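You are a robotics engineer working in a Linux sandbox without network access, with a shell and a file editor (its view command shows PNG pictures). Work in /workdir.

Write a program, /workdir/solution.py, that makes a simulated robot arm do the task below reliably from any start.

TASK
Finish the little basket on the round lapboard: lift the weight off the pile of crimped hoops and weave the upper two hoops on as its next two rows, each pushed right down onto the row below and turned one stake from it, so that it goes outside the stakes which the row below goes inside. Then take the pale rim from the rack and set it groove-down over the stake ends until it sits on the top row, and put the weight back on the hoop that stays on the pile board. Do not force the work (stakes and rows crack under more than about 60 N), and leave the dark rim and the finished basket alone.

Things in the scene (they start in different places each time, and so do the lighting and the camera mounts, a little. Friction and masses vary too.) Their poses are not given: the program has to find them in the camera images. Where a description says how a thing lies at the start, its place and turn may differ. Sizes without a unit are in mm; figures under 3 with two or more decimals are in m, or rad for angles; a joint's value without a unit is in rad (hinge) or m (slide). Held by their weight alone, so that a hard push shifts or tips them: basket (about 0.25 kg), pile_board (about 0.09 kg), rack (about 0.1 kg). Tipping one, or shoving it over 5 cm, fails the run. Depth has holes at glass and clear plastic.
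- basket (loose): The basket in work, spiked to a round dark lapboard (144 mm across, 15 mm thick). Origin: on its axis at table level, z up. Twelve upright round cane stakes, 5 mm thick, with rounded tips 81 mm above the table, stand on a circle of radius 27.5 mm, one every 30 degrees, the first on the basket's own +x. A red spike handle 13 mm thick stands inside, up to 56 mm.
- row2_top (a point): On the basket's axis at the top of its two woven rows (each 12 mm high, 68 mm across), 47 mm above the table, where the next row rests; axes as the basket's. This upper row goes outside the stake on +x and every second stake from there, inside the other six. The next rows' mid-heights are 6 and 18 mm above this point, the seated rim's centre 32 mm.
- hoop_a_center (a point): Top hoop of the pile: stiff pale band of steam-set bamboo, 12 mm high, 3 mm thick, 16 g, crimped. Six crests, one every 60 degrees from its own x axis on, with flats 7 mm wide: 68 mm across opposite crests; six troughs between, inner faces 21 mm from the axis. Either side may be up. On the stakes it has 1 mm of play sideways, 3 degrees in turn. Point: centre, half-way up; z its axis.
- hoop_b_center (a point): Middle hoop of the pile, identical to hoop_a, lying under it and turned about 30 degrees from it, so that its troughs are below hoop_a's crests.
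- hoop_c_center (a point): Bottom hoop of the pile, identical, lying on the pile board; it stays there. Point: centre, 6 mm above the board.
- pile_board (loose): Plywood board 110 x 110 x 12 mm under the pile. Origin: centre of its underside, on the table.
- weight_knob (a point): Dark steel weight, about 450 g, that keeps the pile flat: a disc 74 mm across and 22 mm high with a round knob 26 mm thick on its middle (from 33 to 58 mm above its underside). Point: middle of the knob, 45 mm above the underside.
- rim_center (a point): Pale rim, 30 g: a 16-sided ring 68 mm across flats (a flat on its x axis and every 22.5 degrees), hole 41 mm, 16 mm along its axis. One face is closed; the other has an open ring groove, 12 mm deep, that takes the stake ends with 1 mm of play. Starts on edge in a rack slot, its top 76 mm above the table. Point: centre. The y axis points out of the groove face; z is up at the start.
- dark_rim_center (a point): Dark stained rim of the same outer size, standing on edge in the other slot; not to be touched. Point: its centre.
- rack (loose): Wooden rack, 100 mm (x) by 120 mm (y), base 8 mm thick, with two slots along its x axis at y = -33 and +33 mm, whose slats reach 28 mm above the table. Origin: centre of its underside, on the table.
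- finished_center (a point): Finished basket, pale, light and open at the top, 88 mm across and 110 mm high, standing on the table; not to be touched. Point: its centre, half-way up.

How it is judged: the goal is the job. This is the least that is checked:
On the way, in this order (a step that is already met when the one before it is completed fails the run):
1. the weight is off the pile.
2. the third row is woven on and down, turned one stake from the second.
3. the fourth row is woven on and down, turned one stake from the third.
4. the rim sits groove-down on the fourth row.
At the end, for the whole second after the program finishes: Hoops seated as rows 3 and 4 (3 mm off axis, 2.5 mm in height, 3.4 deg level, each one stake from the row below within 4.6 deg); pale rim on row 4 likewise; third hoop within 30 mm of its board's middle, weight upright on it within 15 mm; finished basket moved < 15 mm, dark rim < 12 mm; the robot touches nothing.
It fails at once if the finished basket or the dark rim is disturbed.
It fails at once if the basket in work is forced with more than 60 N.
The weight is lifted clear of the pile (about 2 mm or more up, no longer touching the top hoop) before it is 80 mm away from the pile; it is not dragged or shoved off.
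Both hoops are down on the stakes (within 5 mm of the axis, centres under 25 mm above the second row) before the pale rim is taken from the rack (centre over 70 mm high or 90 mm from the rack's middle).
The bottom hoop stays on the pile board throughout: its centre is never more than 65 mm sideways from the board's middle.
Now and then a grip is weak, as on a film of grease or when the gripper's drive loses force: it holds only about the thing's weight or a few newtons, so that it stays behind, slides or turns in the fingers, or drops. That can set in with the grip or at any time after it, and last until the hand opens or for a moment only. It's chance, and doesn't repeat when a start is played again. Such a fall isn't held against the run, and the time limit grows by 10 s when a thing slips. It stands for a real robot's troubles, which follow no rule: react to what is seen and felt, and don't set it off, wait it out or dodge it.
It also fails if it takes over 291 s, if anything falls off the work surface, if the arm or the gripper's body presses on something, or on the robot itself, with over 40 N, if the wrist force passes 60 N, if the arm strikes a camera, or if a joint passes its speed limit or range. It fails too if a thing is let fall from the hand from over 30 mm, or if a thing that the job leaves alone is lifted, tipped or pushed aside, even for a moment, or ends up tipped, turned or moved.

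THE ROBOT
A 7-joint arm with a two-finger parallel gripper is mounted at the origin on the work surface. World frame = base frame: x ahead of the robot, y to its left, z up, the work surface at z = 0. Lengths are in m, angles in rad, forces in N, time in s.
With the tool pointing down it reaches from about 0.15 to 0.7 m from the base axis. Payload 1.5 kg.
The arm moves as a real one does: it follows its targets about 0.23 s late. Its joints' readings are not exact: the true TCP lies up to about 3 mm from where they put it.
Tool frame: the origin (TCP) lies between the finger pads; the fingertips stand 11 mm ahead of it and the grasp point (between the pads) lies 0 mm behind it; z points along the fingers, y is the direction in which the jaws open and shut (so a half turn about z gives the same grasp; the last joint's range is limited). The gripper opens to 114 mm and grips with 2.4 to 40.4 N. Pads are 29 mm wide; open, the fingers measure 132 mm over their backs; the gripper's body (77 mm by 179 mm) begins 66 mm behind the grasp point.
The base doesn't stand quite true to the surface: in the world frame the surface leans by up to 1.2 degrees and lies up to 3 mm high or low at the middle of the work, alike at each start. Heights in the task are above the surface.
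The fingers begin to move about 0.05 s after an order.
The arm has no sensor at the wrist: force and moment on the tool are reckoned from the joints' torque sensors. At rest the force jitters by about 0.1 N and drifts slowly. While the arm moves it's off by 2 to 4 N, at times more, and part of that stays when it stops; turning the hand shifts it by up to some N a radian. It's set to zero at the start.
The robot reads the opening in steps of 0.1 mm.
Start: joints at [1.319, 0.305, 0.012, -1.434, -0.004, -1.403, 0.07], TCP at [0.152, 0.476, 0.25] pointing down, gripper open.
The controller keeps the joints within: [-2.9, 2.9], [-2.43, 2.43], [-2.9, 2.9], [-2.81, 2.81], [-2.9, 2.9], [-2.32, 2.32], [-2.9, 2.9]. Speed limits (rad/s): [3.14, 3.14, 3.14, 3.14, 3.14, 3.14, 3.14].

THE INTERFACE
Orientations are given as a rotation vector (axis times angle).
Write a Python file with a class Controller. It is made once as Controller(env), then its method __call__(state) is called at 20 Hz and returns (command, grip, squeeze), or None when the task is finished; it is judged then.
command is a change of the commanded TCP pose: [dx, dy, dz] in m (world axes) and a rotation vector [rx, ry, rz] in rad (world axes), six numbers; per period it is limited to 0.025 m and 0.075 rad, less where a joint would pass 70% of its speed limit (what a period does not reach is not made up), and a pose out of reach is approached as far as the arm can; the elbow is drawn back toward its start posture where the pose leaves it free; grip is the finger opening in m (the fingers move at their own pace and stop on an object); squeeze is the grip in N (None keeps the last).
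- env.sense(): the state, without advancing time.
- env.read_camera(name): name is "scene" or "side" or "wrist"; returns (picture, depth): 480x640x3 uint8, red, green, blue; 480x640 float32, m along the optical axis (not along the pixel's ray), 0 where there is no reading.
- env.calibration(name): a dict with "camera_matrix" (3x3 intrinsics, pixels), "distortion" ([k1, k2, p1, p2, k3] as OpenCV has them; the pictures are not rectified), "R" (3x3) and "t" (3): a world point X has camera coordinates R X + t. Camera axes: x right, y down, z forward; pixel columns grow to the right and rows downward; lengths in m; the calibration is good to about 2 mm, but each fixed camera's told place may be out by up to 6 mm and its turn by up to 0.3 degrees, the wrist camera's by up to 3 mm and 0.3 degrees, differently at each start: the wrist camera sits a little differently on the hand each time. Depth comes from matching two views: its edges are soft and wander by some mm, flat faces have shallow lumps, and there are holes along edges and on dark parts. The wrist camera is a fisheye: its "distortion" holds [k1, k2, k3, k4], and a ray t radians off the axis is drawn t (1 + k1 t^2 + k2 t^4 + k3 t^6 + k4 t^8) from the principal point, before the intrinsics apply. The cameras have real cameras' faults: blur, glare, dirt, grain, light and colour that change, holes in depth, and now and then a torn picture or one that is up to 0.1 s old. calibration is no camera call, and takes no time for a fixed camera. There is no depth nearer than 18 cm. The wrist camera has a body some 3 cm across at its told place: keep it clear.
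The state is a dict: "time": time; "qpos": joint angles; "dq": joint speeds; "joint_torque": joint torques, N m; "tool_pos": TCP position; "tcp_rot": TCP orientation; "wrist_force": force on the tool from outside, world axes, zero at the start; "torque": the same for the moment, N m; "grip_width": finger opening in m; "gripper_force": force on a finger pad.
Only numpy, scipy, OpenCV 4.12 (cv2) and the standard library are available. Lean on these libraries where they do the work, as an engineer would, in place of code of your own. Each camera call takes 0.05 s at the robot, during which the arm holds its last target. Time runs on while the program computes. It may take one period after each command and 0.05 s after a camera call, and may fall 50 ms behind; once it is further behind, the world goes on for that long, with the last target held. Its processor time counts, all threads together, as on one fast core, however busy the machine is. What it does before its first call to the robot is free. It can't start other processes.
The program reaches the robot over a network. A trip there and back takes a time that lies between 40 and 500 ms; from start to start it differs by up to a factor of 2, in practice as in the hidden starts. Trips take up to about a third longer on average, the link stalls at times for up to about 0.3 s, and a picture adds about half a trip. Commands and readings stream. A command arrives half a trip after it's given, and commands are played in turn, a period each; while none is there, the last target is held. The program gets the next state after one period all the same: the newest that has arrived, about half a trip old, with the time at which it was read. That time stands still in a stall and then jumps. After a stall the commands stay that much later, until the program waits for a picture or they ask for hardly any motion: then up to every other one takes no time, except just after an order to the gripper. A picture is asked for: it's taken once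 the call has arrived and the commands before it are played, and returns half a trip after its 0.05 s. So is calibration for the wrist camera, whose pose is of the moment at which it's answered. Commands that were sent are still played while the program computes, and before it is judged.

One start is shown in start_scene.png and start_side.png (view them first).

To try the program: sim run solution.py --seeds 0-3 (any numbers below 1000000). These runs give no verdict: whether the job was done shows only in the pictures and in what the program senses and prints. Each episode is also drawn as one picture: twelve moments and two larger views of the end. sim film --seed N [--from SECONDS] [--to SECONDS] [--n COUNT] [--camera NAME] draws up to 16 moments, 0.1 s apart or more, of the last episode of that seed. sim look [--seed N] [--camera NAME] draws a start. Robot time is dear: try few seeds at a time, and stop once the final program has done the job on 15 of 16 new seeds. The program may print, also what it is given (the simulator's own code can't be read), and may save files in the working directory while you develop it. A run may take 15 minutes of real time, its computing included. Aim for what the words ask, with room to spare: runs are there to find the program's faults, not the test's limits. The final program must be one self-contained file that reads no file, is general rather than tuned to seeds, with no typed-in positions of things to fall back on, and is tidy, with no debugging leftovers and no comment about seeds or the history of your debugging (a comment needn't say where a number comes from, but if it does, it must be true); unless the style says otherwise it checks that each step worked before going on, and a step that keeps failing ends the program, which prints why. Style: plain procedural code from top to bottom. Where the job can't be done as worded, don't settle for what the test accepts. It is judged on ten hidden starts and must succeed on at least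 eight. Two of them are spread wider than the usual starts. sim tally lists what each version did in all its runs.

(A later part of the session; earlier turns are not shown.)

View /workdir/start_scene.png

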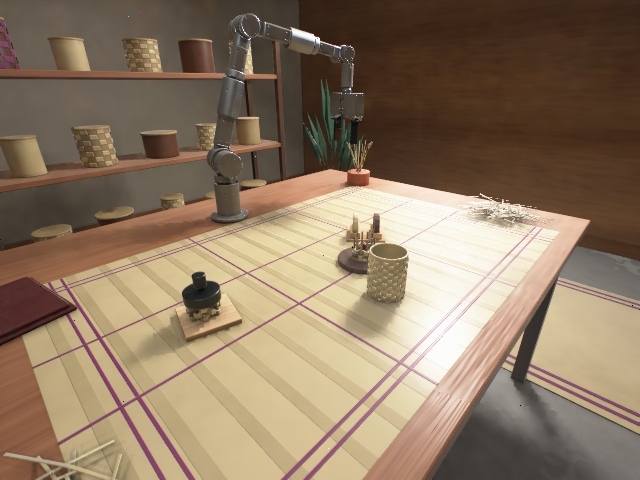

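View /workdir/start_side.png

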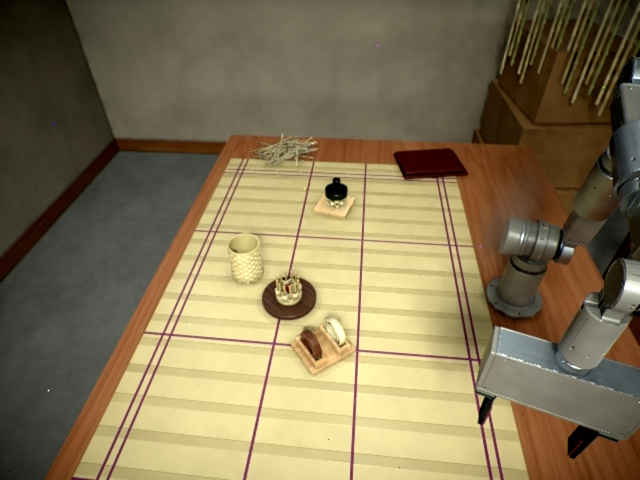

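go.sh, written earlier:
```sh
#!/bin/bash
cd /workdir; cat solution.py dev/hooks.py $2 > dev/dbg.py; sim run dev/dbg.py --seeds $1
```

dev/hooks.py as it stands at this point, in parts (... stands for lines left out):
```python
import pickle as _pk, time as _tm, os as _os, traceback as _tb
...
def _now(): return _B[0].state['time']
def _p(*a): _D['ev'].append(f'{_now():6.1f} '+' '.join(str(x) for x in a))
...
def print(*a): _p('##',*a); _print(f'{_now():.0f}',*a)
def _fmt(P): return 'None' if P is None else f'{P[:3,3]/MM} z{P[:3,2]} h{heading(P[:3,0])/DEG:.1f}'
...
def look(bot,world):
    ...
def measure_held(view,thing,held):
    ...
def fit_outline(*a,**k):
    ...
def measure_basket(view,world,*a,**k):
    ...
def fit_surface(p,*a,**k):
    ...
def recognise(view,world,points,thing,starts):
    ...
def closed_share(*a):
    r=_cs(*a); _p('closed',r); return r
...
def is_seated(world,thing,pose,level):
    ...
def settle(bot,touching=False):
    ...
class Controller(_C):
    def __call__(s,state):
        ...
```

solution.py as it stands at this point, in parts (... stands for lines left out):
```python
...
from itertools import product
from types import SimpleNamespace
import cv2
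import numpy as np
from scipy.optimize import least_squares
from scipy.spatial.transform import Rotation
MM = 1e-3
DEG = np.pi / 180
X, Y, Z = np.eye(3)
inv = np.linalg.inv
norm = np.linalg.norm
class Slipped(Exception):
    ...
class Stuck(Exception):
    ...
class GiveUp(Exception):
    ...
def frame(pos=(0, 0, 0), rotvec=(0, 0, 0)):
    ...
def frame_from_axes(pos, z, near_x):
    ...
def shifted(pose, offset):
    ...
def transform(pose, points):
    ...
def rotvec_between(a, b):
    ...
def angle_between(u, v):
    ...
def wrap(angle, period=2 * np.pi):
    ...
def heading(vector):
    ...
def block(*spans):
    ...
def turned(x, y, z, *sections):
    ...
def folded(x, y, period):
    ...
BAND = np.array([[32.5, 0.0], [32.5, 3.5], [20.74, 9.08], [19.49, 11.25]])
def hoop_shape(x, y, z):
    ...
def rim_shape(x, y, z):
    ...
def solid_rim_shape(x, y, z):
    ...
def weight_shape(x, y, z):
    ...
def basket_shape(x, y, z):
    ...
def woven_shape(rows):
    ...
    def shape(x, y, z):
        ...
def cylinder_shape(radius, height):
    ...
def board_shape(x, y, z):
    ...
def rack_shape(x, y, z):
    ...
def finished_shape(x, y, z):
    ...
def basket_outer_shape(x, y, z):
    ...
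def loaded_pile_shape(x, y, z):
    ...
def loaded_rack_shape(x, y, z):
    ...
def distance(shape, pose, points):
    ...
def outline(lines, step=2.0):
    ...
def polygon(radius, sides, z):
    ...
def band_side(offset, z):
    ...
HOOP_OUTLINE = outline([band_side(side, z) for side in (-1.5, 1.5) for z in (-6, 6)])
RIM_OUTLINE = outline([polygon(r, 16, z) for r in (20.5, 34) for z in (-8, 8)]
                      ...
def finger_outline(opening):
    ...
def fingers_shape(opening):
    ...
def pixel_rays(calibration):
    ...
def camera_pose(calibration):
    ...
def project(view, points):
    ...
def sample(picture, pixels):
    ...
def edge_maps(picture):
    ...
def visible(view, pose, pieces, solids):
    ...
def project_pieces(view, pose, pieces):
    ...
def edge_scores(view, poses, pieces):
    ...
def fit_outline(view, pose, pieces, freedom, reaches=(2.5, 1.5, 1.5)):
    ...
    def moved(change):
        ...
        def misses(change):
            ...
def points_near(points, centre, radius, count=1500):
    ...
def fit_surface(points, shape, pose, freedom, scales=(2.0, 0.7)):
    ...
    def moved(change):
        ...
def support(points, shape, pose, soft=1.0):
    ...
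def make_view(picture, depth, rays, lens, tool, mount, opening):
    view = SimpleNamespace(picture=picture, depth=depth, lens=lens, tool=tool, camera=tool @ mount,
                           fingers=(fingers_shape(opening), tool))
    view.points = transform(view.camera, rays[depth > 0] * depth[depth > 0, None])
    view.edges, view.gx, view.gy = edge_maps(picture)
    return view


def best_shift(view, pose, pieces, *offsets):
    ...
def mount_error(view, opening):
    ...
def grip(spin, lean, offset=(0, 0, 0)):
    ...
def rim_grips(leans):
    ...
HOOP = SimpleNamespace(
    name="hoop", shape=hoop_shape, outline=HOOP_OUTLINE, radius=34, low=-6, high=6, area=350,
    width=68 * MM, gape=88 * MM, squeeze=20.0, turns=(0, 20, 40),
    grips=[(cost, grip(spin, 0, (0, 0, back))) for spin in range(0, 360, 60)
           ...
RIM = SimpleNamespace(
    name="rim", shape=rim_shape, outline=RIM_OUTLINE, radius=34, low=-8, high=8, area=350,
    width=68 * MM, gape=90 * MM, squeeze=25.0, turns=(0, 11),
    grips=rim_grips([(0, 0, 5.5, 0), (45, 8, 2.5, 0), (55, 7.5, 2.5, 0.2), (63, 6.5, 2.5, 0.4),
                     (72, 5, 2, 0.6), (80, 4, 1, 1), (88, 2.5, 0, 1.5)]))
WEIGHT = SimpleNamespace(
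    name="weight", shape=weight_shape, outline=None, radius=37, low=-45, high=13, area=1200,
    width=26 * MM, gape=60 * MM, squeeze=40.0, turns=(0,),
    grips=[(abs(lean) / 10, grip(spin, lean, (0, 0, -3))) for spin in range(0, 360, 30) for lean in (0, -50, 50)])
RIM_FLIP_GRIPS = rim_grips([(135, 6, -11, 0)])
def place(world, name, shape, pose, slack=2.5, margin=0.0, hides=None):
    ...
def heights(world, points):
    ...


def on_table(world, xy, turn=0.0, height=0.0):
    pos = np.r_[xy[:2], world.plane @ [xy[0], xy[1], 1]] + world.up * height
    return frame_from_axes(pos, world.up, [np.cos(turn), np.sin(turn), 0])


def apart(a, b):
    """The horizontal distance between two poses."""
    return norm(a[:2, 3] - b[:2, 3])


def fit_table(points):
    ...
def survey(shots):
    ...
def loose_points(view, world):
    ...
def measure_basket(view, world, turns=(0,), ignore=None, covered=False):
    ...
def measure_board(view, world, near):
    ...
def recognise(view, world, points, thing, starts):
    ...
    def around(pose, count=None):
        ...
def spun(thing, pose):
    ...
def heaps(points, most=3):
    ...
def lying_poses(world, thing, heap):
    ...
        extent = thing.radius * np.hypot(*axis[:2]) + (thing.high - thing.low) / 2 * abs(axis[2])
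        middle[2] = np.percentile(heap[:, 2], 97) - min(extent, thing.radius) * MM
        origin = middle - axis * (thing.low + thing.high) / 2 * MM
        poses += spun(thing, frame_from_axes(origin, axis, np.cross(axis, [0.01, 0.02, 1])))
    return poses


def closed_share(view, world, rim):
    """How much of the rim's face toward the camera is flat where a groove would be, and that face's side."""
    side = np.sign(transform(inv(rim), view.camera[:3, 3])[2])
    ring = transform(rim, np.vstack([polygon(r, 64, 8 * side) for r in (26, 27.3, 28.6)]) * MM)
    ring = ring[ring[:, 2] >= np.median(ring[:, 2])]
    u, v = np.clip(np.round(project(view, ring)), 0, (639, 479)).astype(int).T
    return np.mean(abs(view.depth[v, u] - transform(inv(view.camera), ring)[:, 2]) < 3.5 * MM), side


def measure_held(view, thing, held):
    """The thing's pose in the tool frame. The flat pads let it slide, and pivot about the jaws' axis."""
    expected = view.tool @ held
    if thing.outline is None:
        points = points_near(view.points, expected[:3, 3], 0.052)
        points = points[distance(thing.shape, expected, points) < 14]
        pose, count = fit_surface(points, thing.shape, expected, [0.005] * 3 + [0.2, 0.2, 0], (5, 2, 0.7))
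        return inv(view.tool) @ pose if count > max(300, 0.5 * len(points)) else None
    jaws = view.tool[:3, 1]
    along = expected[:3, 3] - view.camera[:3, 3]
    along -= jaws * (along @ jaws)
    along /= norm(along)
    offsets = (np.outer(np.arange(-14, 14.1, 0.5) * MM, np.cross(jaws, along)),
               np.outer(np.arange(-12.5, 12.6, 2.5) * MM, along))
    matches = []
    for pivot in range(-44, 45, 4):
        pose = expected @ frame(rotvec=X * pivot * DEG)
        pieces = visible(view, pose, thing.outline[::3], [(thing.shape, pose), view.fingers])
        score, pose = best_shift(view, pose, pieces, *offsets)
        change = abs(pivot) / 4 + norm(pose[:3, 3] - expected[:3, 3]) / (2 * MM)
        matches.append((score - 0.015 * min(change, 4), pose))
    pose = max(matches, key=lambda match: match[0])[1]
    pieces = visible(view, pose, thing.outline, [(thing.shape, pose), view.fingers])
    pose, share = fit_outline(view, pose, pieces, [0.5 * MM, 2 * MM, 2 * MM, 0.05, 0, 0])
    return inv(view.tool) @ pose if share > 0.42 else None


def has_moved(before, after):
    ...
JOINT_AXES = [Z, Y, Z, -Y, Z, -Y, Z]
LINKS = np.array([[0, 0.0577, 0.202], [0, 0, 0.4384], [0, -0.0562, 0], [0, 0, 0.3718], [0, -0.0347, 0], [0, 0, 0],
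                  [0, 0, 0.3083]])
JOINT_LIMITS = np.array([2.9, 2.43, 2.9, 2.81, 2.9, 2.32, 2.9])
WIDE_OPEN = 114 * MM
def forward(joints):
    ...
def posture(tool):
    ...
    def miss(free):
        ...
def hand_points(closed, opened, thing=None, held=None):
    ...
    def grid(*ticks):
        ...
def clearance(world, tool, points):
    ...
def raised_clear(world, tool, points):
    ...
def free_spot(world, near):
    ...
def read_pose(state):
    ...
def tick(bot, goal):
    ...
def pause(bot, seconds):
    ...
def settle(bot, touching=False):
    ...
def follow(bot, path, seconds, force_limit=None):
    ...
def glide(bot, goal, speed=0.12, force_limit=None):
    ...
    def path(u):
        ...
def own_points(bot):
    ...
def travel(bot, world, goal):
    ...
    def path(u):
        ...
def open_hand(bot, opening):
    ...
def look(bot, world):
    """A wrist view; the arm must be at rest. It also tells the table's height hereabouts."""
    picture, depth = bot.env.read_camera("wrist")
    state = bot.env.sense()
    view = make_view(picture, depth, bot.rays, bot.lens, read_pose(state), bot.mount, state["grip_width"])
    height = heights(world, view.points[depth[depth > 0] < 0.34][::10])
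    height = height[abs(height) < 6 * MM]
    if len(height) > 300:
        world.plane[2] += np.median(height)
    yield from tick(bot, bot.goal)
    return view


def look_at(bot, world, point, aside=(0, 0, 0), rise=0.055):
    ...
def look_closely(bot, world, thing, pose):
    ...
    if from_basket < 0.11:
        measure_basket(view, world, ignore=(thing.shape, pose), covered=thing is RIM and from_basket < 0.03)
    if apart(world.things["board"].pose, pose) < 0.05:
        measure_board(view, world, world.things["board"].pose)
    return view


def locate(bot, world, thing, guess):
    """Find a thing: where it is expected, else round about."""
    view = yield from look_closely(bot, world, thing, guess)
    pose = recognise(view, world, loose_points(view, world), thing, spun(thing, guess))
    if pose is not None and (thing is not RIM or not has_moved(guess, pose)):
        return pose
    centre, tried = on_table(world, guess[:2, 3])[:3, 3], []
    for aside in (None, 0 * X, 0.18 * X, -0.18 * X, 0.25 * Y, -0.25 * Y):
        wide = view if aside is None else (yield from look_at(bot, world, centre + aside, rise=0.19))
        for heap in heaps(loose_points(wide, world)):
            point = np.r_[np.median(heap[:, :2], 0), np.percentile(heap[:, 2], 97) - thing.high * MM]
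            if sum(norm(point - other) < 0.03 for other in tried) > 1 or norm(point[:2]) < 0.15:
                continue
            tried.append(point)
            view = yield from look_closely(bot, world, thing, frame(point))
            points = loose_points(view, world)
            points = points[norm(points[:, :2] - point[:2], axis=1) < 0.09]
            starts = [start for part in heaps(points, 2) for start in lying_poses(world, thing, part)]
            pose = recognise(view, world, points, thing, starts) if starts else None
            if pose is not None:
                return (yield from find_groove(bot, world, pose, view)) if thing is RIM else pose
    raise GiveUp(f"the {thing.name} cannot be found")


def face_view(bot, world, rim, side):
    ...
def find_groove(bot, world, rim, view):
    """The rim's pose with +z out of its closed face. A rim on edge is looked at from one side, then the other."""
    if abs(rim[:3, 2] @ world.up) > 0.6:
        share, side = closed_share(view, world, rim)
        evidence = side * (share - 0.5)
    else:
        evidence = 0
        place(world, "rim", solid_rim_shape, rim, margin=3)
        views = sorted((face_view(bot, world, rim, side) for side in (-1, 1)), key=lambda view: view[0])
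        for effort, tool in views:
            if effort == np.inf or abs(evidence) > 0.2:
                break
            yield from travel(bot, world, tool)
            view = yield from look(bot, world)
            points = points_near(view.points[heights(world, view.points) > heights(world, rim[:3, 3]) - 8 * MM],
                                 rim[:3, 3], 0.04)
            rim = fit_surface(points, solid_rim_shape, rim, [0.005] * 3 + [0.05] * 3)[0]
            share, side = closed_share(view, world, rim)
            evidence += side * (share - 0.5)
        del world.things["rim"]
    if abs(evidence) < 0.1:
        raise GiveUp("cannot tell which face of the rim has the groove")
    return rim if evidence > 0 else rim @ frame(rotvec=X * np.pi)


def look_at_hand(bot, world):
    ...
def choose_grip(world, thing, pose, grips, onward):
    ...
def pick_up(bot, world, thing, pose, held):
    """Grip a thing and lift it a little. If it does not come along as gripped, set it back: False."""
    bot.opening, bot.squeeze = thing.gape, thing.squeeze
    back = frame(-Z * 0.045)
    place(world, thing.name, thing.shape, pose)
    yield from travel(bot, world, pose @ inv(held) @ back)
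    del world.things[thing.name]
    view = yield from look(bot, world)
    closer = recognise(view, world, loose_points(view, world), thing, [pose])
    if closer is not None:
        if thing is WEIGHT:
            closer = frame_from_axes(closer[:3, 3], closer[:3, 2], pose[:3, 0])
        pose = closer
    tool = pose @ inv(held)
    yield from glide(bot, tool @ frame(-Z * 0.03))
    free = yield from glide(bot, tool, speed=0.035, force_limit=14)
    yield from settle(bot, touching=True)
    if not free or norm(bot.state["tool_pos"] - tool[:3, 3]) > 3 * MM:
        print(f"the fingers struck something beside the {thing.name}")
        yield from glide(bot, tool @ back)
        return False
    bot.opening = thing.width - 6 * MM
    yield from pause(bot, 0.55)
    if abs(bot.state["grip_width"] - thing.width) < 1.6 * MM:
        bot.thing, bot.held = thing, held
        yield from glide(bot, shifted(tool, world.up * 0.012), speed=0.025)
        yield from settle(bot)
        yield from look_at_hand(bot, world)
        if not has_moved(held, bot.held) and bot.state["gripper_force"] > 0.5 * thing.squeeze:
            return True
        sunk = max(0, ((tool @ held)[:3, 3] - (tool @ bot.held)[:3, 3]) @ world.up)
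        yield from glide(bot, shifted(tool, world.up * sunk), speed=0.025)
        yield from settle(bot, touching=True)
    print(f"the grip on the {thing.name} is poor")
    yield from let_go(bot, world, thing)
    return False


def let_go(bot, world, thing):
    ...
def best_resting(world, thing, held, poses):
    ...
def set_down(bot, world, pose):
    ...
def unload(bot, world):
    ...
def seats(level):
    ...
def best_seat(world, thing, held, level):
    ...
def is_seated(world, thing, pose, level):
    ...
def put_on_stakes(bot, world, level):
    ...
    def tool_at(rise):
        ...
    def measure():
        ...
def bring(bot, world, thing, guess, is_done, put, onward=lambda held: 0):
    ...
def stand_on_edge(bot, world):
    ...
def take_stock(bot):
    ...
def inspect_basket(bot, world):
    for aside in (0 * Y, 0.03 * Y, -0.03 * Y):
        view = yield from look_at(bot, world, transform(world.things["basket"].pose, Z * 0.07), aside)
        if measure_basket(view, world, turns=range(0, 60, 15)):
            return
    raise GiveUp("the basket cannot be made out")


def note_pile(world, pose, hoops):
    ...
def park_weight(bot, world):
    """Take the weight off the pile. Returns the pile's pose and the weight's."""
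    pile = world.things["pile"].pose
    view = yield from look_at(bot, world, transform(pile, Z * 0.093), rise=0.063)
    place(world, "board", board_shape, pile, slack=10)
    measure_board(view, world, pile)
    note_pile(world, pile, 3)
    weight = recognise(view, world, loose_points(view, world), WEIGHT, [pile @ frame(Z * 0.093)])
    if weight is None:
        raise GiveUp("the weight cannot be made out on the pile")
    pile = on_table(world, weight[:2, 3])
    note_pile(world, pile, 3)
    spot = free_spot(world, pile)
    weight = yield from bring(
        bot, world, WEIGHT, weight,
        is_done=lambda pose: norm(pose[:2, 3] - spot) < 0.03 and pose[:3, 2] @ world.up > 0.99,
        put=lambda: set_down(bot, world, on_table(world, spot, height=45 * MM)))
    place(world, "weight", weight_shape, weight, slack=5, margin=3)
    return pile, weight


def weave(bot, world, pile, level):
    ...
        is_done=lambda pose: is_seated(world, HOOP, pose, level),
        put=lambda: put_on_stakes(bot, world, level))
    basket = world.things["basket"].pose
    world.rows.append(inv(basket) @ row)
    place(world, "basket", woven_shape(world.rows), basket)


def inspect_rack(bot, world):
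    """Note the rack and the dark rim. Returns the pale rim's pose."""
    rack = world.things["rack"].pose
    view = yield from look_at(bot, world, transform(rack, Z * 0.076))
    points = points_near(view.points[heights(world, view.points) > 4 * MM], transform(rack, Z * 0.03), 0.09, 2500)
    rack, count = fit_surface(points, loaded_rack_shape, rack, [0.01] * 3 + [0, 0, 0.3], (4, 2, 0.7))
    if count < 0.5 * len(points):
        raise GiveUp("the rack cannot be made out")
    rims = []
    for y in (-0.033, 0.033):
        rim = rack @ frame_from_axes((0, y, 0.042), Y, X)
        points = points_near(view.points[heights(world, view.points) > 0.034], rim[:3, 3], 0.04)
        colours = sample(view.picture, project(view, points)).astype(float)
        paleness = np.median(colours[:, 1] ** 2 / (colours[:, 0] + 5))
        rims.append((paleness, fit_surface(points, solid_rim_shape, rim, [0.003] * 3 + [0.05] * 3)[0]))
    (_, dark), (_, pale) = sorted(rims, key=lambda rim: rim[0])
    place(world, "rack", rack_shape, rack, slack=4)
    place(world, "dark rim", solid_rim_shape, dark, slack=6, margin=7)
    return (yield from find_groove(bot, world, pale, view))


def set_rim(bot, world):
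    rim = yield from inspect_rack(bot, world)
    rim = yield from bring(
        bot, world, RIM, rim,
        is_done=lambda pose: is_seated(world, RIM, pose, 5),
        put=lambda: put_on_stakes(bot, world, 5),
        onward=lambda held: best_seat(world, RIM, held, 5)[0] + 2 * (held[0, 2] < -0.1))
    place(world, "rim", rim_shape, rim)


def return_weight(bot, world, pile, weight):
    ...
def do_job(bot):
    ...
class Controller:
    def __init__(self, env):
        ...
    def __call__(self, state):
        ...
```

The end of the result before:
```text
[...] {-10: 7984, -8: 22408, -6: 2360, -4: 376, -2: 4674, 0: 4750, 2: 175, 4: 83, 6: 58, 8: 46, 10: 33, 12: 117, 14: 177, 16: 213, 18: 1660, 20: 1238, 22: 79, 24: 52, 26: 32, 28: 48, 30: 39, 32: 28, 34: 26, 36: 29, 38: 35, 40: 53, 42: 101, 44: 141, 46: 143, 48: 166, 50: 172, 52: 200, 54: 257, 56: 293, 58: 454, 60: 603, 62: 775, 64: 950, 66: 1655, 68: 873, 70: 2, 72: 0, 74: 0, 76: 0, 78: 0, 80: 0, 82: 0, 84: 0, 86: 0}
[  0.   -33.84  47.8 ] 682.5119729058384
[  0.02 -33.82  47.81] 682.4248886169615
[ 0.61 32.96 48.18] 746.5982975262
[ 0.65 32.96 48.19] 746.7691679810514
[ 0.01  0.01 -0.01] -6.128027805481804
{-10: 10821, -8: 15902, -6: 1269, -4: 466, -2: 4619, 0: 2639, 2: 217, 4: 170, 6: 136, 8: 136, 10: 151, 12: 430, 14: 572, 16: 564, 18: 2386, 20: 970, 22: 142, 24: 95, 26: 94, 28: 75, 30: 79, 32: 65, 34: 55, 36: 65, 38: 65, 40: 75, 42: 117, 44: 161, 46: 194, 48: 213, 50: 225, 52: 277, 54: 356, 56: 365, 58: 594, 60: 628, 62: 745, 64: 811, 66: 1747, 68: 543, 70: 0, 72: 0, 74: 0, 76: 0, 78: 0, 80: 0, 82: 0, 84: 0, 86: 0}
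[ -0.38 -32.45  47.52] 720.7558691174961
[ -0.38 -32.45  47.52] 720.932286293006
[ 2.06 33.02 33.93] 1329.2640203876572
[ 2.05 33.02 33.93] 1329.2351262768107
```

```bash
cd /workdir; python3 - <<'E'
s=open('solution.py').read()
def rep(a,b,n=1):
    global s
    assert s.count(a)==n,(s.count(a),a); s=s.replace(a,b)
a=s.index("def closed_share"); b=s.index("def measure_held")
s=s[:a]+'''def closed_side(view, rim):
    """Evidence, about -0.7 to 0.7, that the rim's +z face is the closed one, from the face in view.

    A closed face has depth points in its plane all over, and lacks the groove's two edges.
    """
    side = np.sign(transform(inv(rim), view.camera[:3, 3])[2])
    ring = transform(rim, np.vstack([polygon(r, 64, 8 * side) for r in (26, 27.3, 28.6)]) * MM)
    ring = ring[ring[:, 2] >= np.median(ring[:, 2])]
    u, v = np.clip(np.round(project(view, ring)), 0, (639, 479)).astype(int).T
    seen = transform(inv(rim) @ view.camera, view.rays[v, u] * view.depth[v, u, None])
    flat = np.mean(abs(seen[:, 2] * side - 8 * MM) < 1.5 * MM)
    lips = outline([polygon(r, 16, 8 * side) for r in (23.5, 31)])
    level = transform(rim, lips.mean(1))[:, 2]
    offsets = [np.outer(np.arange(-1.5, 1.6, 0.3) * MM, axis) for axis in rim[:3, :3].T]
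    edged = best_shift(view, rim, lips[level >= np.percentile(level, 55)], *offsets)[0]
    return side * (flat - 0.45 + 2 * (0.63 - edged))


'''+s[b:]
rep("depth=depth, lens=lens, tool=tool, camera=tool @ mount,\n                           fingers","depth=depth, rays=rays, lens=lens, tool=tool,\n                           camera=tool @ mount, fingers")
rep('''        share, side = closed_share(view, world, rim)
        evidence = side * (share - 0.5)
''','''        evidence = closed_side(view, rim)
''')
rep('''            share, side = closed_share(view, world, rim)
            evidence += side * (share - 0.5)
''','''            evidence += closed_side(view, rim)
''')
rep("abs(evidence) > 0.2","abs(evidence) > 0.45"); rep("abs(evidence) < 0.1:","abs(evidence) < 0.15:")
rep('''    return inv(view.tool) @ pose if share > 0.42 else None
''','''    if share < 0.42:
        return None
    # An outline tells the range less well than the rest: if nothing else has changed, keep the known range.
    shift = pose[:3, 3] - expected[:3, 3]
    if (abs(shift @ np.cross(jaws, along)) < MM and abs(shift @ along) < 3.5 * MM
            and angle_between(pose[:3, 2], expected[:3, 2]) < 3 * DEG):
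        pose = shifted(pose, -along * (shift @ along))
    return inv(view.tool) @ pose
''')
rep('''        bot.thing, bot.held = thing, held
        yield from glide(bot, shifted(tool''','''        held = shifted(held, (inv(read_pose(bot.state)) @ tool)[:3, 3] * (1, 0, 1))
        bot.thing, bot.held = thing, held
        yield from glide(bot, shifted(tool''')
rep('''    height = height[abs(height) < 6 * MM]
    if len(height) > 300:
        world.plane[2] += np.median(height)
''','''    height = height[abs(height) < 15 * MM]
    if len(height) > 500:
        low = np.percentile(height, 20)
        world.plane[2] += np.median(height[abs(height - low) < 3 * MM])
''')
rep('''def apart(a, b):''','''def reseat(world, name):
    """Put a roughly known thing on the table as last measured; returns its pose."""
    thing = world.things[name]
    thing.pose = on_table(world, thing.pose[:2, 3], heading(thing.pose[:3, 0]))
    return thing.pose


def apart(a, b):''')
rep('''Z * 0.07), aside)
''','''Z * 0.07), aside)
        reseat(world, "basket")
''')
rep('''    pile = world.things["pile"].pose
    view = yield from look_at(bot, world, transform(pile, Z * 0.093), rise=0.063)
''','''    view = yield from look_at(bot, world, transform(reseat(world, "pile"), Z * 0.093), rise=0.063)
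    pile = reseat(world, "pile")
''')
rep('''    weight = recognise(view, world, loose_points(view, world), WEIGHT, [pile @ frame(Z * 0.093)])
    if weight is None:
        raise GiveUp("the weight cannot be made out on the pile")
''','''    weight = yield from locate(bot, world, WEIGHT, pile @ frame(Z * 0.093), view)
''')
rep('''def locate(bot, world, thing, guess):
    """Find a thing: where it is expected, else round about."""
    view = yield from look_closely(bot, world, thing, guess)
''','''def locate(bot, world, thing, guess, view=None):
    """Find a thing: where it is expected (in this view, if one is given), else round about."""
    view = view or (yield from look_closely(bot, world, thing, guess))
''')
a=s.index("def inspect_rack"); b=s.index("def set_rim")
s=s[:a]+'''def inspect_rack(bot, world):
    """Note the rack and the dark rim. Returns the pale rim's pose."""
    for aside in (0 * Y, 0.04 * Y, -0.04 * Y):
        view = yield from look_at(bot, world, transform(reseat(world, "rack"), Z * 0.076), aside)
        rack, height = reseat(world, "rack"), heights(world, view.points)
        points = points_near(view.points[height > 4 * MM], transform(rack, Z * 0.03), 0.09, 2500)
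        rack, count = fit_surface(points, loaded_rack_shape, rack, [0.01, 0.01, 0.001, 0, 0, 0.3], (4, 2, 0.7))
        if count < max(500, 0.65 * len(points)):
            continue
        rims = []
        for y in (-0.033, 0.033):
            rim = rack @ frame_from_axes((0, y, 0.042), Y, X)
            points = points_near(view.points[height > 0.034], rim[:3, 3], 0.04)
            if len(points) > 100:
                red, green, _ = sample(view.picture, project(view, points)).T.astype(float)
                rim = fit_surface(points, solid_rim_shape, rim, [0.003] * 3 + [0.05] * 3)[0]
                rims.append((np.median(green ** 2 / (red + 5)), rim))
        rims.sort(key=lambda rim: rim[0])
        if len(rims) == 2 and rims[1][0] > 1.25 * rims[0][0]:
            place(world, "rack", rack_shape, rack, slack=4)
            place(world, "dark rim", solid_rim_shape, rims[0][1], slack=6, margin=7)
            return (yield from find_groove(bot, world, rims[1][1], view))
    raise GiveUp("the rack and its two rims cannot be made out")


'''+s[b:]
open('solution.py','w').write(s)
s=open('dev/hooks.py').read()
s=s.replace('closed_share','closed_side').replace("_p('closed',r)","print('closed %.2f'%r)")
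open('dev/hooks.py','w').write(s)
E
time dev/go.sh 0,6,7,8
```

```text
seed 0: ran (187.32 s, 7.69 s of it while the program computed)
  peaks (forces smoothed over 0.04 s; joint_speed as a share of its limit): {'wrist_N': 6.31, 'joint_speed': 0.35}
  printed:
    28 the weight is off the pile
    80 seat 3 True [ 0.08  0.29 -0.4 ] tilt 0.2 turn -0.3
    80 row 3 is seated
    133 seat 4 True [-0.11  0.61 -0.53] tilt 0.3 turn -0.0
    133 row 4 is seated
    137 closed 0.57
    166 seat 5 True [-0.67 -0.61 -0.61] tilt 0.1 turn -0.1
    166 the rim is seated
    186 the weight is back: done
    /workdir/data/r_2045274 trip 0.16
seed 6: ran (176.27 s, 5.67 s of it while the program computed)
  peaks (forces smoothed over 0.04 s; joint_speed as a share of its limit): {'wrist_N': 6.56, 'joint_speed': 0.36}
  printed:
    31 the weight is off the pile
    43 the grip on the hoop is poor
    74 seat 3 True [ 0.26 -0.29 -0.26] tilt 0.6 turn 0.7
    74 row 3 is seated
    105 seat 4 True [ 0.37 -0.37 -0.42] tilt 0.6 turn -0.0
    105 row 4 is seated
    112 closed -0.78
    151 seat 5 True [ 0.24  0.1  -0.18] tilt 0.6 turn 22.5
    151 the rim is seated
    175 the weight is back: done
    /workdir/data/r_2043141 trip 0.25
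seed 7: ran (137.82 s, 5.71 s of it while the program computed)
  peaks (forces smoothed over 0.04 s; joint_speed as a share of its limit): {'wrist_N': 6.07, 'joint_speed': 0.36}
  printed:
    26 the weight is off the pile
    50 seat 3 True [-0.09  0.35 -0.22] tilt 0.6 turn -0.2
    50 row 3 is seated
    78 seat 4 True [-0.55  0.08 -0.48] tilt 0.4 turn -0.0
    78 row 4 is seated
    83 closed -0.64
    116 seat 5 True [ 0.7   1.17 -0.29] tilt 0.4 turn 13.5
    116 the rim is seated
    136 the weight is back: done
    /workdir/data/r_2039457 trip 0.17
seed 8: ran (171.67 s, 6.53 s of it while the program computed)
  peaks (forces smoothed over 0.04 s; joint_speed as a share of its limit): {'wrist_N': 6.25, 'joint_speed': 0.38}
  printed:
    22 the grip on the weight is poor
    40 the weight is off the pile
    66 seat 3 True [-0.5   0.25 -0.22] tilt 0.6 turn -0.0
    66 row 3 is seated
    93 seat 4 True [ 0.08  0.27 -0.54] tilt 0.5 turn 0.1
    93 row 4 is seated
    98 closed 0.78
    112 the grip on the rim is poor
    149 seat 5 True [ 0.07  0.63 -0.44] tilt 0.4 turn -2.3
    149 the rim is seated
    170 the weight is back: done
    /workdir/data/r_2043304 trip 0.18
seed 0 drawn, picture: /workdir/pics/film_27_0.png
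seed 6 drawn, picture: /workdir/pics/film_27_6.png
seed 7 drawn, picture: /workdir/pics/film_27_7.png
seed 8 drawn, picture: /workdir/pics/film_27_8.png
4 run

real	4m10.219s
user	0m0.026s
sys	0m0.013s
```

```bash
cd /workdir; sed -n '/weight is off/,/row 3 is/p' data/r_2045274.txt | cut -c1-150; for r in 2045274 2043141 2039457 2043304; do echo; sed -n '/closed/,/rim is seated/p' data/r_$r.txt | cut -c1-150; done
```

View /workdir/pics/film_27_0.png

```text
  27.8 ## the weight is off the pile
  29.7    settle 0 1.2s [0.02 0.05 0.01] F [ 2.  -6.5 -1.7] q [-0.51  0.47  0.05 -1.64 -0.01 -1.05  0.07] w 113.9 0
  30.1 [8] rec hoop 3 [ 490.55 -288.72   36.7 ] z[-0.   -0.02  1.  ] h5.7 (885, 992) 2201
  33.4    settle 0 1.8s [-0.02 -0.04  0.03] F [-1.6 -7.5  1.2] q [-0.45  0.6  -0.06 -1.46  0.05 -1.09  0.95] w 88.0 0
  33.8 [9] rec hoop 1 [ 490.32 -289.26   36.96] z[-0.01 -0.01  1.  ] h6.0 (1104, 1218) 2550
  36.7    settle 1 1.7s [-0.32  0.17 -1.18] F [-1.8 -8.3  0.2] q [-0.48  0.63  0.   -1.53  0.02 -0.97  0.97] w 88.0 0
  38.8    settle 0 0.9s [-0.05  0.05 -0.09] F [ 1.6 -8.7 -1.8] q [-0.49  0.61  0.02 -1.53  0.01 -1.    0.98] w 67.6 20
  39.1 [10] held hoop [0.13 0.04 2.44] z[ 0.01 -0.   -1.  ] h-90.0 share 0.71
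  43.1    settle 0 1.4s [-0.02 -0.03  0.03] F [ 3.6 -2.8 -0.4] q [ 0.09  0.14  0.15 -2.04 -0.01 -0.95  0.1 ] w 67.6 20
  43.4 [11] held hoop [0.07 0.02 2.41] z[ 0.03 -0.   -1.  ] h-90.0 share 0.54
  43.4 [11] basket True [444.66  64.27  -1.48] z[ 0.   -0.01  1.  ] h8.3 (1208, 1498)
  45.4    settle 0 1.3s [-0.04 -0.01  0.03] F [ 2.3 -3.9 -1.7] q [ 0.16  0.3   0.06 -1.88 -0.01 -0.93  0.08] w 67.6 20
  45.8 [12] held hoop [ 0.09 -0.04  2.42] z[-0. -0. -1.] h-90.0 share 0.63
  45.8 [12] basket True [444.88  63.97  -1.18] z[ 0.   -0.01  1.  ] h8.3 (1508, 1739)
  47.2    settle 0 1.0s [0.48 0.1  0.03] F [ 3.3 -2.1 -0. ] q [ 0.19  0.34  0.02 -1.85  0.01 -0.95  0.06] w 67.6 20
  48.2    settle 0 0.7s [-0.25 -0.05 -0.02] F [ 4.  -2.7 -0.5] q [ 0.21  0.34 -0.   -1.85  0.02 -0.96  0.05] w 67.6 20
  49.9    settle 1 0.9s [-0.3  -0.07 -0.09] F [ 2.9 -2.6  0.1] q [ 0.22  0.35 -0.02 -1.86  0.02 -0.93  0.04] w 67.6 20
  50.2 [13] held hoop [0.08 0.   2.42] z[-0. -0. -1.] h-90.0 share 0.62
  52.3    settle 1 0.6s [-0.18 -0.05  0.7 ] F [ 1.4 -4.   0.1] q [ 0.23  0.4  -0.03 -1.89  0.03 -0.86  0.04] w 67.6 20
  54.9    settle 0 0.8s [-0.12 -0.12 -0.09] F [ 2.7 -1.3 -0.6] q [ 0.27  0.23 -0.06 -1.96  0.03 -0.96  0.05] w 113.9 0
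  55.2 [14] basket True [445.03  64.08  -1.36] z[ 0.   -0.01  1.  ] h8.2 (1478, 1808)
  55.2 [14] rec hoop 3 None (1159, 1401) 1712
  56.6    settle 0 0.7s [-0.01  0.13  0.06] F [ 3.1 -3.1 -1.7] q [ 0.27  0.21 -0.08 -1.98  0.03 -0.96  0.05] w 113.9 0
  56.9 [15] basket True [444.94  64.03  -1.3 ] z[ 0.   -0.01  1.  ] h8.9 (1029, 1528)
  56.9 [15] rec hoop 9 None (1199, 1404) 1638
  59.2    settle 0 1.4s [-0.02 -0.05  0.01] F [ 2.9 -1.1 -1.2] q [ 0.27  0.13 -0.07 -1.82  0.02 -1.19  0.05] w 113.9 0
  61.2    settle 0 1.1s [0.05 0.06 0.04] F [ 4.6 -5.  -0.1] q [ 0.28  0.21 -0.08 -1.98  0.03 -0.96  0.05] w 113.9 0
  61.5 [17] basket True [444.95  63.98  -1.24] z[ 0.   -0.01  1.  ] h8.5 (1041, 1565)
  61.5 [17] rec hoop 9 None (1019, 1211) 1421
  64.2    settle 0 1.4s [ 0.25 -0.05 -0.36] F [ 2.3 -4.1 -0.7] q [ 0.13  0.51  0.02 -1.29  0.   -1.34  0.05] w 113.9 0
  67.7    settle 0 1.7s [-0.93 -0.24  0.04] F [ 4.2 -2.6 -1.2] q [ 0.41 -0.23 -0.06 -2.16 -0.   -1.21  0.12] w 113.9 0
  70.2    settle 0 0.8s [0.71 0.19 0.37] F [ 2.2  0.2 -0.6] q [ 0.59  0.31  0.1  -1.59 -0.02 -1.24  0.08] w 113.9 0
  73.9    settle 0 1.4s [-0.11 -0.04 -0.1 ] F [ 1.5 -5.1 -1.4] q [-0.16  0.24 -0.21 -1.7   0.06 -1.21  0.01] w 113.9 0
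  77.3    settle 0 2.2s [ 0.07  0.09 -0.02] F [ 0.7 -2.  -1. ] q [ 0.18  0.26 -0.01 -1.9   0.02 -0.98  0.06] w 113.9 0
  77.7 [22] basket True [444.95  64.02  -1.15] z[ 0.   -0.01  1.  ] h8.4 (1137, 1691)
  77.7 [22] rec hoop 9 None (1112, 1315) 1519
  79.9    settle 0 1.2s [-0.04  0.08  0.02] F [ 3.  -3.1  0.5] q [ 0.26  0.32  0.01 -1.82  0.01 -1.    0.06] w 113.9 0
  80.5 [23] basket True [444.75  64.21  -1.26] z[ 0.   -0.01  1.  ] h8.5 (1249, 1855)
  80.5 [23] rec hoop 9 [444.76  63.85  51.34] z[ 0.   -0.02  1.  ] h-141.8 (657, 768) 1641
  80.5 ## seat 3 True [ 0.08  0.29 -0.4 ] tilt 0.2 turn -0.3
  80.5 ## row 3 is seated

 137.3 ## closed 0.57
 139.4    settle 0 1.3s [-0.16  0.18 -0.08] F [ 1.7 -1.3 -0.6] q [ 0.42  0.64  0.04 -1.32 -0.01 -1.17  0.06] w 113.9 0
 139.7 [41] rec rim 2 [608.19 256.89  41.87] z[-0.61 -0.79 -0.01] h142.3 (849, 967) 2069
 144.2    settle 0 1.9s [ 0.1  -0.23 -0.08] F [0.6 2.4 1.3] q [ 0.16  0.5   0.2  -1.67  0.31 -0.6  -0.82] w 90.0 0
 144.4 [42] rec rim 1 [607.82 256.55  42.14] z[-0.61 -0.79 -0.  ] h142.2 (1083, 1236) 2494
 146.4    settle 1 0.8s [ 0.08 -0.    0.15] F [0.3 0.5 3.6] q [ 0.19  0.6   0.18 -1.63  0.33 -0.56 -0.83] w 90.0 0
 149.3    settle 0 1.7s [0.06 0.09 0.19] F [-0.1  1.3  1.5] q [ 0.2   0.58  0.17 -1.62  0.33 -0.59 -0.83] w 67.7 25
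 149.6 [43] held rim [-0.68 -0.23  7.06] z[-0.89 -0.   -0.45] h-90.0 share 0.63
 153.6    settle 0 0.9s [-0.03 -0.08 -0.08] F [-1.3 -1.7 -5.2] q [ 0.69  1.07 -0.07 -0.99 -0.49 -2.03 -0.57] w 67.7 25
 153.8 [44] held rim [-0.55 -0.44  7.12] z[-0.89 -0.   -0.46] h-90.0 share 0.66
 153.8 [44] basket True [444.1   65.1   -1.33] z[ 0.   -0.01  1.  ] h8.2 (1327, 1600)
 156.2    settle 0 1.2s [ 0.05 -0.06  0.1 ] F [ 0.9 -0.9 -4.4] q [ 0.66  0.93 -0.15 -1.36 -0.48 -1.77 -0.55] w 67.7 25
 156.5 [45] held rim [-0.56 -0.44  7.12] z[-0.89 -0.   -0.46] h-90.0 share 0.58
 156.5 [45] basket True [444.4   64.54  -1.17] z[ 0.   -0.01  1.  ] h8.1 (1071, 1239)
 158.0    settle 0 1.0s [ 0.02 -0.26  0.05] F [-2.6 -0.6 -3.1] q [ 0.66  0.94 -0.15 -1.36 -0.47 -1.76 -0.54] w 67.7 25
 159.5    settle 1 0.6s [-0.03  0.28 -0.16] F [-2.4 -1.6 -3.3] q [ 0.66  0.95 -0.15 -1.36 -0.47 -1.75 -0.53] w 67.7 25
 159.8 [46] held rim [ 0.19 -0.63  8.4 ] z[-0.91 -0.   -0.42] h-90.0 share 0.6
 161.3    settle 1 0.7s [-0.09  0.02  0.85] F [-2.4 -1.9 -1.4] q [ 0.66  0.96 -0.15 -1.36 -0.47 -1.74 -0.53] w 67.7 25
 165.5    settle 0 1.1s [-0.08  0.38 -0.22] F [ 3.6 -3.8 -0.7] q [ 0.42  0.22 -0.24 -1.89  0.07 -1.04  0.01] w 113.9 0
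 165.8 [47] basket True [444.4   64.54  -0.98] z[ 0.   -0.01  1.  ] h8.1 (320, 400)
 165.8 [47] rec rim 2 [445.3   63.03  77.39] z[ 0.   -0.01  1.  ] h158.1 (1206, 1446) 6146
 165.8 ## seat 5 True [-0.67 -0.61 -0.61] tilt 0.1 turn -0.1
 165.8 ## the rim is seated

 112.5 ## closed -0.78
 115.6    settle 0 2.2s [-0.07  0.04  0.02] F [-0.2 -3.6  1. ] q [-0.53  0.7   0.01 -1.24  0.   -1.2   0.05] w 113.9 0
 116.1 [27] rec rim 2 [ 573.67 -365.59   36.1 ] z[ 0.16 -0.99 -0.02] h9.0 (995, 1107) 2288
 120.5    settle 0 2.4s [ 0.05 -0.03  0.  ] F [-4.4 -4.7  0.1] q [-0.7   1.07  0.23 -0.56  0.05 -1.75  0.85] w 90.0 0
 120.9 [28] rec rim 1 [ 574.   -365.32   36.21] z[ 0.16 -0.99 -0.01] h9.2 (1133, 1264) 7688
 123.0    settle 1 1.0s [0.08 0.1  0.02] F [-1.1 -3.7  0.5] q [-0.71  1.04  0.24 -0.73  0.04 -1.6   0.84] w 90.0 0
 125.3    settle 0 1.0s [-0.03 -0.   -0.08] F [ 0.1 -3.8 -2.1] q [-0.71  1.03  0.26 -0.72  0.03 -1.62  0.85] w 67.7 25
 125.7 [29] held rim [-0.15  0.11  5.48] z[ 0.95  0.   -0.31] h-90.0 share 0.58
 131.4    settle 0 1.5s [0.   0.02 0.01] F [-0.2 -0.5  3.5] q [-1.11  0.94  0.7  -1.41  0.64 -1.43 -2.11] w 67.7 25
 131.9 [30] held rim [-0.54 -0.04  5.28] z[ 0.95  0.   -0.31] h-90.0 share 0.63
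 131.9 [30] basket True [568.09 -32.52  -2.2 ] z[-0.01 -0.01  1.  ] h15.8 (1053, 1294)
 135.2    settle 0 2.2s [ 0.04 -0.04  0.06] F [-2.2  0.7  2.7] q [-0.89  0.89  0.55 -1.52  0.83 -1.31 -2.22] w 67.7 25
 135.8 [31] held rim [-0.62 -0.08  5.24] z[ 0.95  0.   -0.31] h-90.0 share 0.63
 135.8 [31] basket True [568.32 -32.84  -2.41] z[-0.01 -0.01  1.  ] h15.4 (1098, 1249)
 138.6    settle 0 2.4s [-0.17  0.2  -0.74] F [-1.7 -1.7  2.7] q [-0.86  0.9   0.48 -1.52  0.87 -1.33 -2.26] w 67.7 25
 140.7    settle 1 1.4s [ 0.21 -0.19  0.62] F [-0.3 -1.1  3.1] q [-0.85  0.91  0.47 -1.51  0.88 -1.33 -2.27] w 67.7 25
 141.1 [32] held rim [-0.65 -0.08  5.23] z[ 0.95  0.   -0.31] h-90.0 share 0.67
 142.8    settle 1 0.7s [ 0.23 -0.14  0.96] F [-2.3  0.2  4.3] q [-0.84  0.92  0.46 -1.51  0.88 -1.32 -2.28] w 67.7 25
 150.6    settle 0 3.0s [ 0.18 -0.18  0.75] F [ 0.7 -2.  -0.2] q [ 0.02  0.43 -0.02 -1.58  0.02 -1.13  0.04] w 113.9 0
 151.2 [33] basket True [568.32 -32.84  -2.85] z[-0.01 -0.01  1.  ] h15.4 (305, 400)
 151.2 [33] rec rim 2 [567.77 -33.29  75.96] z[ 0.   -0.01  1.  ] h-172.1 (1109, 1334) 9789
 151.2 ## seat 5 True [ 0.24  0.1  -0.18] tilt 0.6 turn 22.5
 151.2 ## the rim is seated

  82.9 ## closed -0.64
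  85.0    settle 0 1.1s [-0.    0.02  0.07] F [-0.7 -0.7  0.2] q [ 0.87  0.54 -0.02 -1.48  0.02 -1.12  0.05] w 113.9 0
  85.3 [24] rec rim 2 [423.78 440.85  42.95] z[ 0.   -1.    0.01] h0.1 (1226, 1426) 4415
  89.8    settle 0 2.0s [ 0.06 -0.04 -0.07] F [ 0.6 -0.   2.6] q [ 0.62  0.51  0.16 -1.59  0.19 -0.85 -0.94] w 90.0 0
  90.2 [25] rec rim 1 [423.71 441.18  43.09] z[-0.01 -1.    0.  ] h-0.5 (991, 1145) 6082
  92.5    settle 1 1.1s [-0.23 -0.28 -0.28] F [ 0.1 -1.1  1. ] q [ 0.65  0.58  0.13 -1.6   0.23 -0.76 -0.96] w 90.0 0
  94.6    settle 0 1.0s [ 0.13 -0.14 -0.02] F [-0.7  0.2 -1.1] q [ 0.66  0.57  0.12 -1.59  0.23 -0.79 -0.96] w 67.8 17
  94.9 [26] held rim [ 1.52 -0.08  5.33] z[-0.95  0.   -0.3 ] h90.0 share 0.65
 102.0    settle 0 1.9s [-0.11  0.12  0.03] F [-2.5 -1.5 -1.2] q [-0.65  0.77  0.22 -1.69  1.01 -1.46  0.7 ] w 67.8 17
 102.4 [27] held rim [ 1.64 -0.14  5.39] z[-0.96 -0.   -0.3 ] h90.0 share 0.61
 102.4 [27] basket True [509.49 137.83  -0.87] z[-0.   -0.01  1.  ] h22.4 (1343, 1600)
 105.0    settle 0 1.4s [0.05 0.03 0.05] F [-3.  -1.3 -2. ] q [-0.54  0.76  0.33 -1.79  1.12 -1.26  0.68] w 67.8 17
 105.3 [28] held rim [ 1.58 -0.17  5.36] z[-0.95 -0.   -0.3 ] h90.0 share 0.58
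 105.3 [28] basket False [509.49 137.83  -0.87] z[-0.   -0.01  1.  ] h22.4 (381, 400)
 106.9    settle 0 1.1s [-0.12  0.31 -0.02] F [-2.6 -2.7 -1.3] q [-0.55  0.77  0.34 -1.79  1.12 -1.24  0.67] w 67.8 17
 108.3    settle 1 0.6s [-0.11 -0.25 -0.  ] F [-3.4 -1.  -3. ] q [-0.55  0.79  0.34 -1.79  1.11 -1.23  0.66] w 67.8 17
 108.7 [29] held rim [ 1.59 -0.14  5.37] z[-0.95 -0.   -0.3 ] h90.0 share 0.54
 110.2    settle 1 0.7s [ 0.05 -0.14  0.41] F [-2.5 -2.2 -2. ] q [-0.55  0.8   0.35 -1.79  1.11 -1.23  0.65] w 67.8 17
 115.8    settle 0 1.5s [ 0.11 -0.24 -0.02] F [-1.4 -1.6 -1.1] q [ 0.19  0.32  0.17 -1.74 -0.05 -1.09  0.11] w 113.9 0
 116.1 [30] basket True [509.49 137.83  -1.59] z[-0.   -0.01  1.  ] h22.4 (308, 400)
 116.1 [30] rec rim 2 [508.12 137.29  77.12] z[ 0.01 -0.01  1.  ] h-174.1 (1112, 1331) 9705
 116.1 ## seat 5 True [ 0.7   1.17 -0.29] tilt 0.4 turn 13.5
 116.1 ## the rim is seated

  98.4 ## closed 0.78
 100.3    settle 0 1.2s [0.1  0.06 1.64] F [ 1.6  4.8 -0.5] q [-0.28  0.31 -0.05 -1.87  0.03 -0.95  0.05] w 113.9 0
 100.6 [27] rec rim 2 [ 449.71 -185.54   38.12] z[-0.35 -0.94 -0.01] h159.5 (1165, 1331) 4248
 104.8    settle 0 1.4s [ 0.21 -0.31 -0.39] F [4.  7.5 1.4] q [-0.65  0.54 -0.01 -1.63  0.49 -1.19  1.04] w 90.0 0
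 105.1 [28] rec rim 1 [ 449.89 -185.22   38.59] z[-0.34 -0.94 -0.01] h160.3 (1265, 1428) 7820
 108.4    settle 1 2.2s [-0.01  0.11 -0.02] F [3.7 5.  1.5] q [-0.7   0.56  0.11 -1.7   0.47 -1.06  1.05] w 90.0 0
 110.5    settle 0 1.0s [-0.06  0.14 -0.04] F [3.8 6.  0.4] q [-0.72  0.54  0.13 -1.7   0.45 -1.09  1.07] w 67.9 4
 110.8 [29] held rim [1.12 0.04 7.04] z[ 0.9   0.   -0.44] h90.0 share 0.59
 112.4    settle 1 1.0s [0.21 0.06 0.11] F [4.3 5.6 2.4] q [-0.72  0.56  0.14 -1.71  0.45 -1.06  1.06] w 67.9 4
 112.4 ## the grip on the rim is poor
 117.2    settle 0 1.7s [-0.01 -0.01  0.01] F [-0.3  6.1  0.2] q [-0.42  0.29  0.12 -1.9  -0.03 -0.95  0.11] w 113.9 0
 117.7 [30] rec rim 2 [ 449.49 -185.43   38.4 ] z[-0.33 -0.94  0.01] h160.5 (1201, 1354) 2925
 122.0    settle 0 1.5s [ 0.09 -0.07  0.03] F [ 5.6  6.3 -0.2] q [-0.67  0.52  0.02 -1.65  0.47 -1.16  1.03] w 90.0 0
 122.3 [31] rec rim 1 [ 449.61 -185.1    38.54] z[-0.34 -0.94 -0.01] h160.2 (1308, 1488) 8175
 125.1    settle 1 1.6s [-0.26  0.24 -0.94] F [3.4 5.  2.1] q [-0.7   0.57  0.12 -1.7   0.46 -1.07  1.06] w 90.0 0
 127.2    settle 0 1.0s [-0.07  0.08 -0.03] F [ 1.8  5.5 -0.6] q [-0.71  0.55  0.14 -1.69  0.45 -1.09  1.08] w 67.7 25
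 127.6 [32] held rim [0.69 0.07 6.83] z[ 0.9   0.   -0.44] h90.0 share 0.67
 133.6    settle 0 1.5s [ 0.07 -0.02  0.01] F [ 1.4  1.1 -2.9] q [-0.88  0.94  0.62 -1.24  0.42 -1.73 -2.17] w 67.7 25
 134.0 [33] held rim [0.56 0.07 6.77] z[ 0.89  0.   -0.45] h90.0 share 0.73
 134.0 [33] basket True [477.82   5.67  -1.43] z[-0.   -0.01  1.  ] h41.3 (1145, 1456)
 136.5    settle 0 1.4s [-0.18  0.12 -0.4 ] F [ 2.1  0.4 -3.2] q [-0.72  0.81  0.46 -1.5   0.59 -1.53 -2.28] w 67.7 25
 136.9 [34] held rim [0.57 0.08 6.77] z[ 0.89  0.   -0.45] h90.0 share 0.68
 136.9 [34] basket True [477.81   5.6   -1.45] z[-0.   -0.01  1.  ] h42.5 (1548, 1766)
 138.3    settle 0 0.9s [ 0.13 -0.2   0.37] F [ 2.9  1.  -4.2] q [-0.69  0.83  0.42 -1.48  0.6  -1.55 -2.31] w 67.7 25
 140.2    settle 1 1.1s [ 0.12  0.05 -0.01] F [ 2.5 -0.4 -3.9] q [-0.67  0.84  0.39 -1.47  0.61 -1.55 -2.33] w 67.7 25
 140.6 [35] held rim [0.5  0.11 6.74] z[ 0.89  0.   -0.45] h90.0 share 0.65
 142.1    settle 1 0.6s [0.09 0.35 0.84] F [ 2.   1.7 -2.1] q [-0.66  0.85  0.38 -1.47  0.61 -1.55 -2.34] w 67.7 25
 148.3    settle 0 1.4s [-0.03  0.03 -0.43] F [-0.7  5.1  3. ] q [ 0.16  0.25 -0.09 -1.84  0.03 -1.05  0.04] w 113.9 0
 148.6 [36] basket True [477.81   5.6   -1.89] z[-0.   -0.01  1.  ] h42.5 (314, 400)
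 148.6 [36] rec rim 2 [477.09   4.79  76.67] z[ 0.   -0.01  1.  ] h10.2 (1119, 1343) 9921
 148.6 ## seat 5 True [ 0.07  0.63 -0.44] tilt 0.4 turn -2.3
 148.6 ## the rim is seated
```

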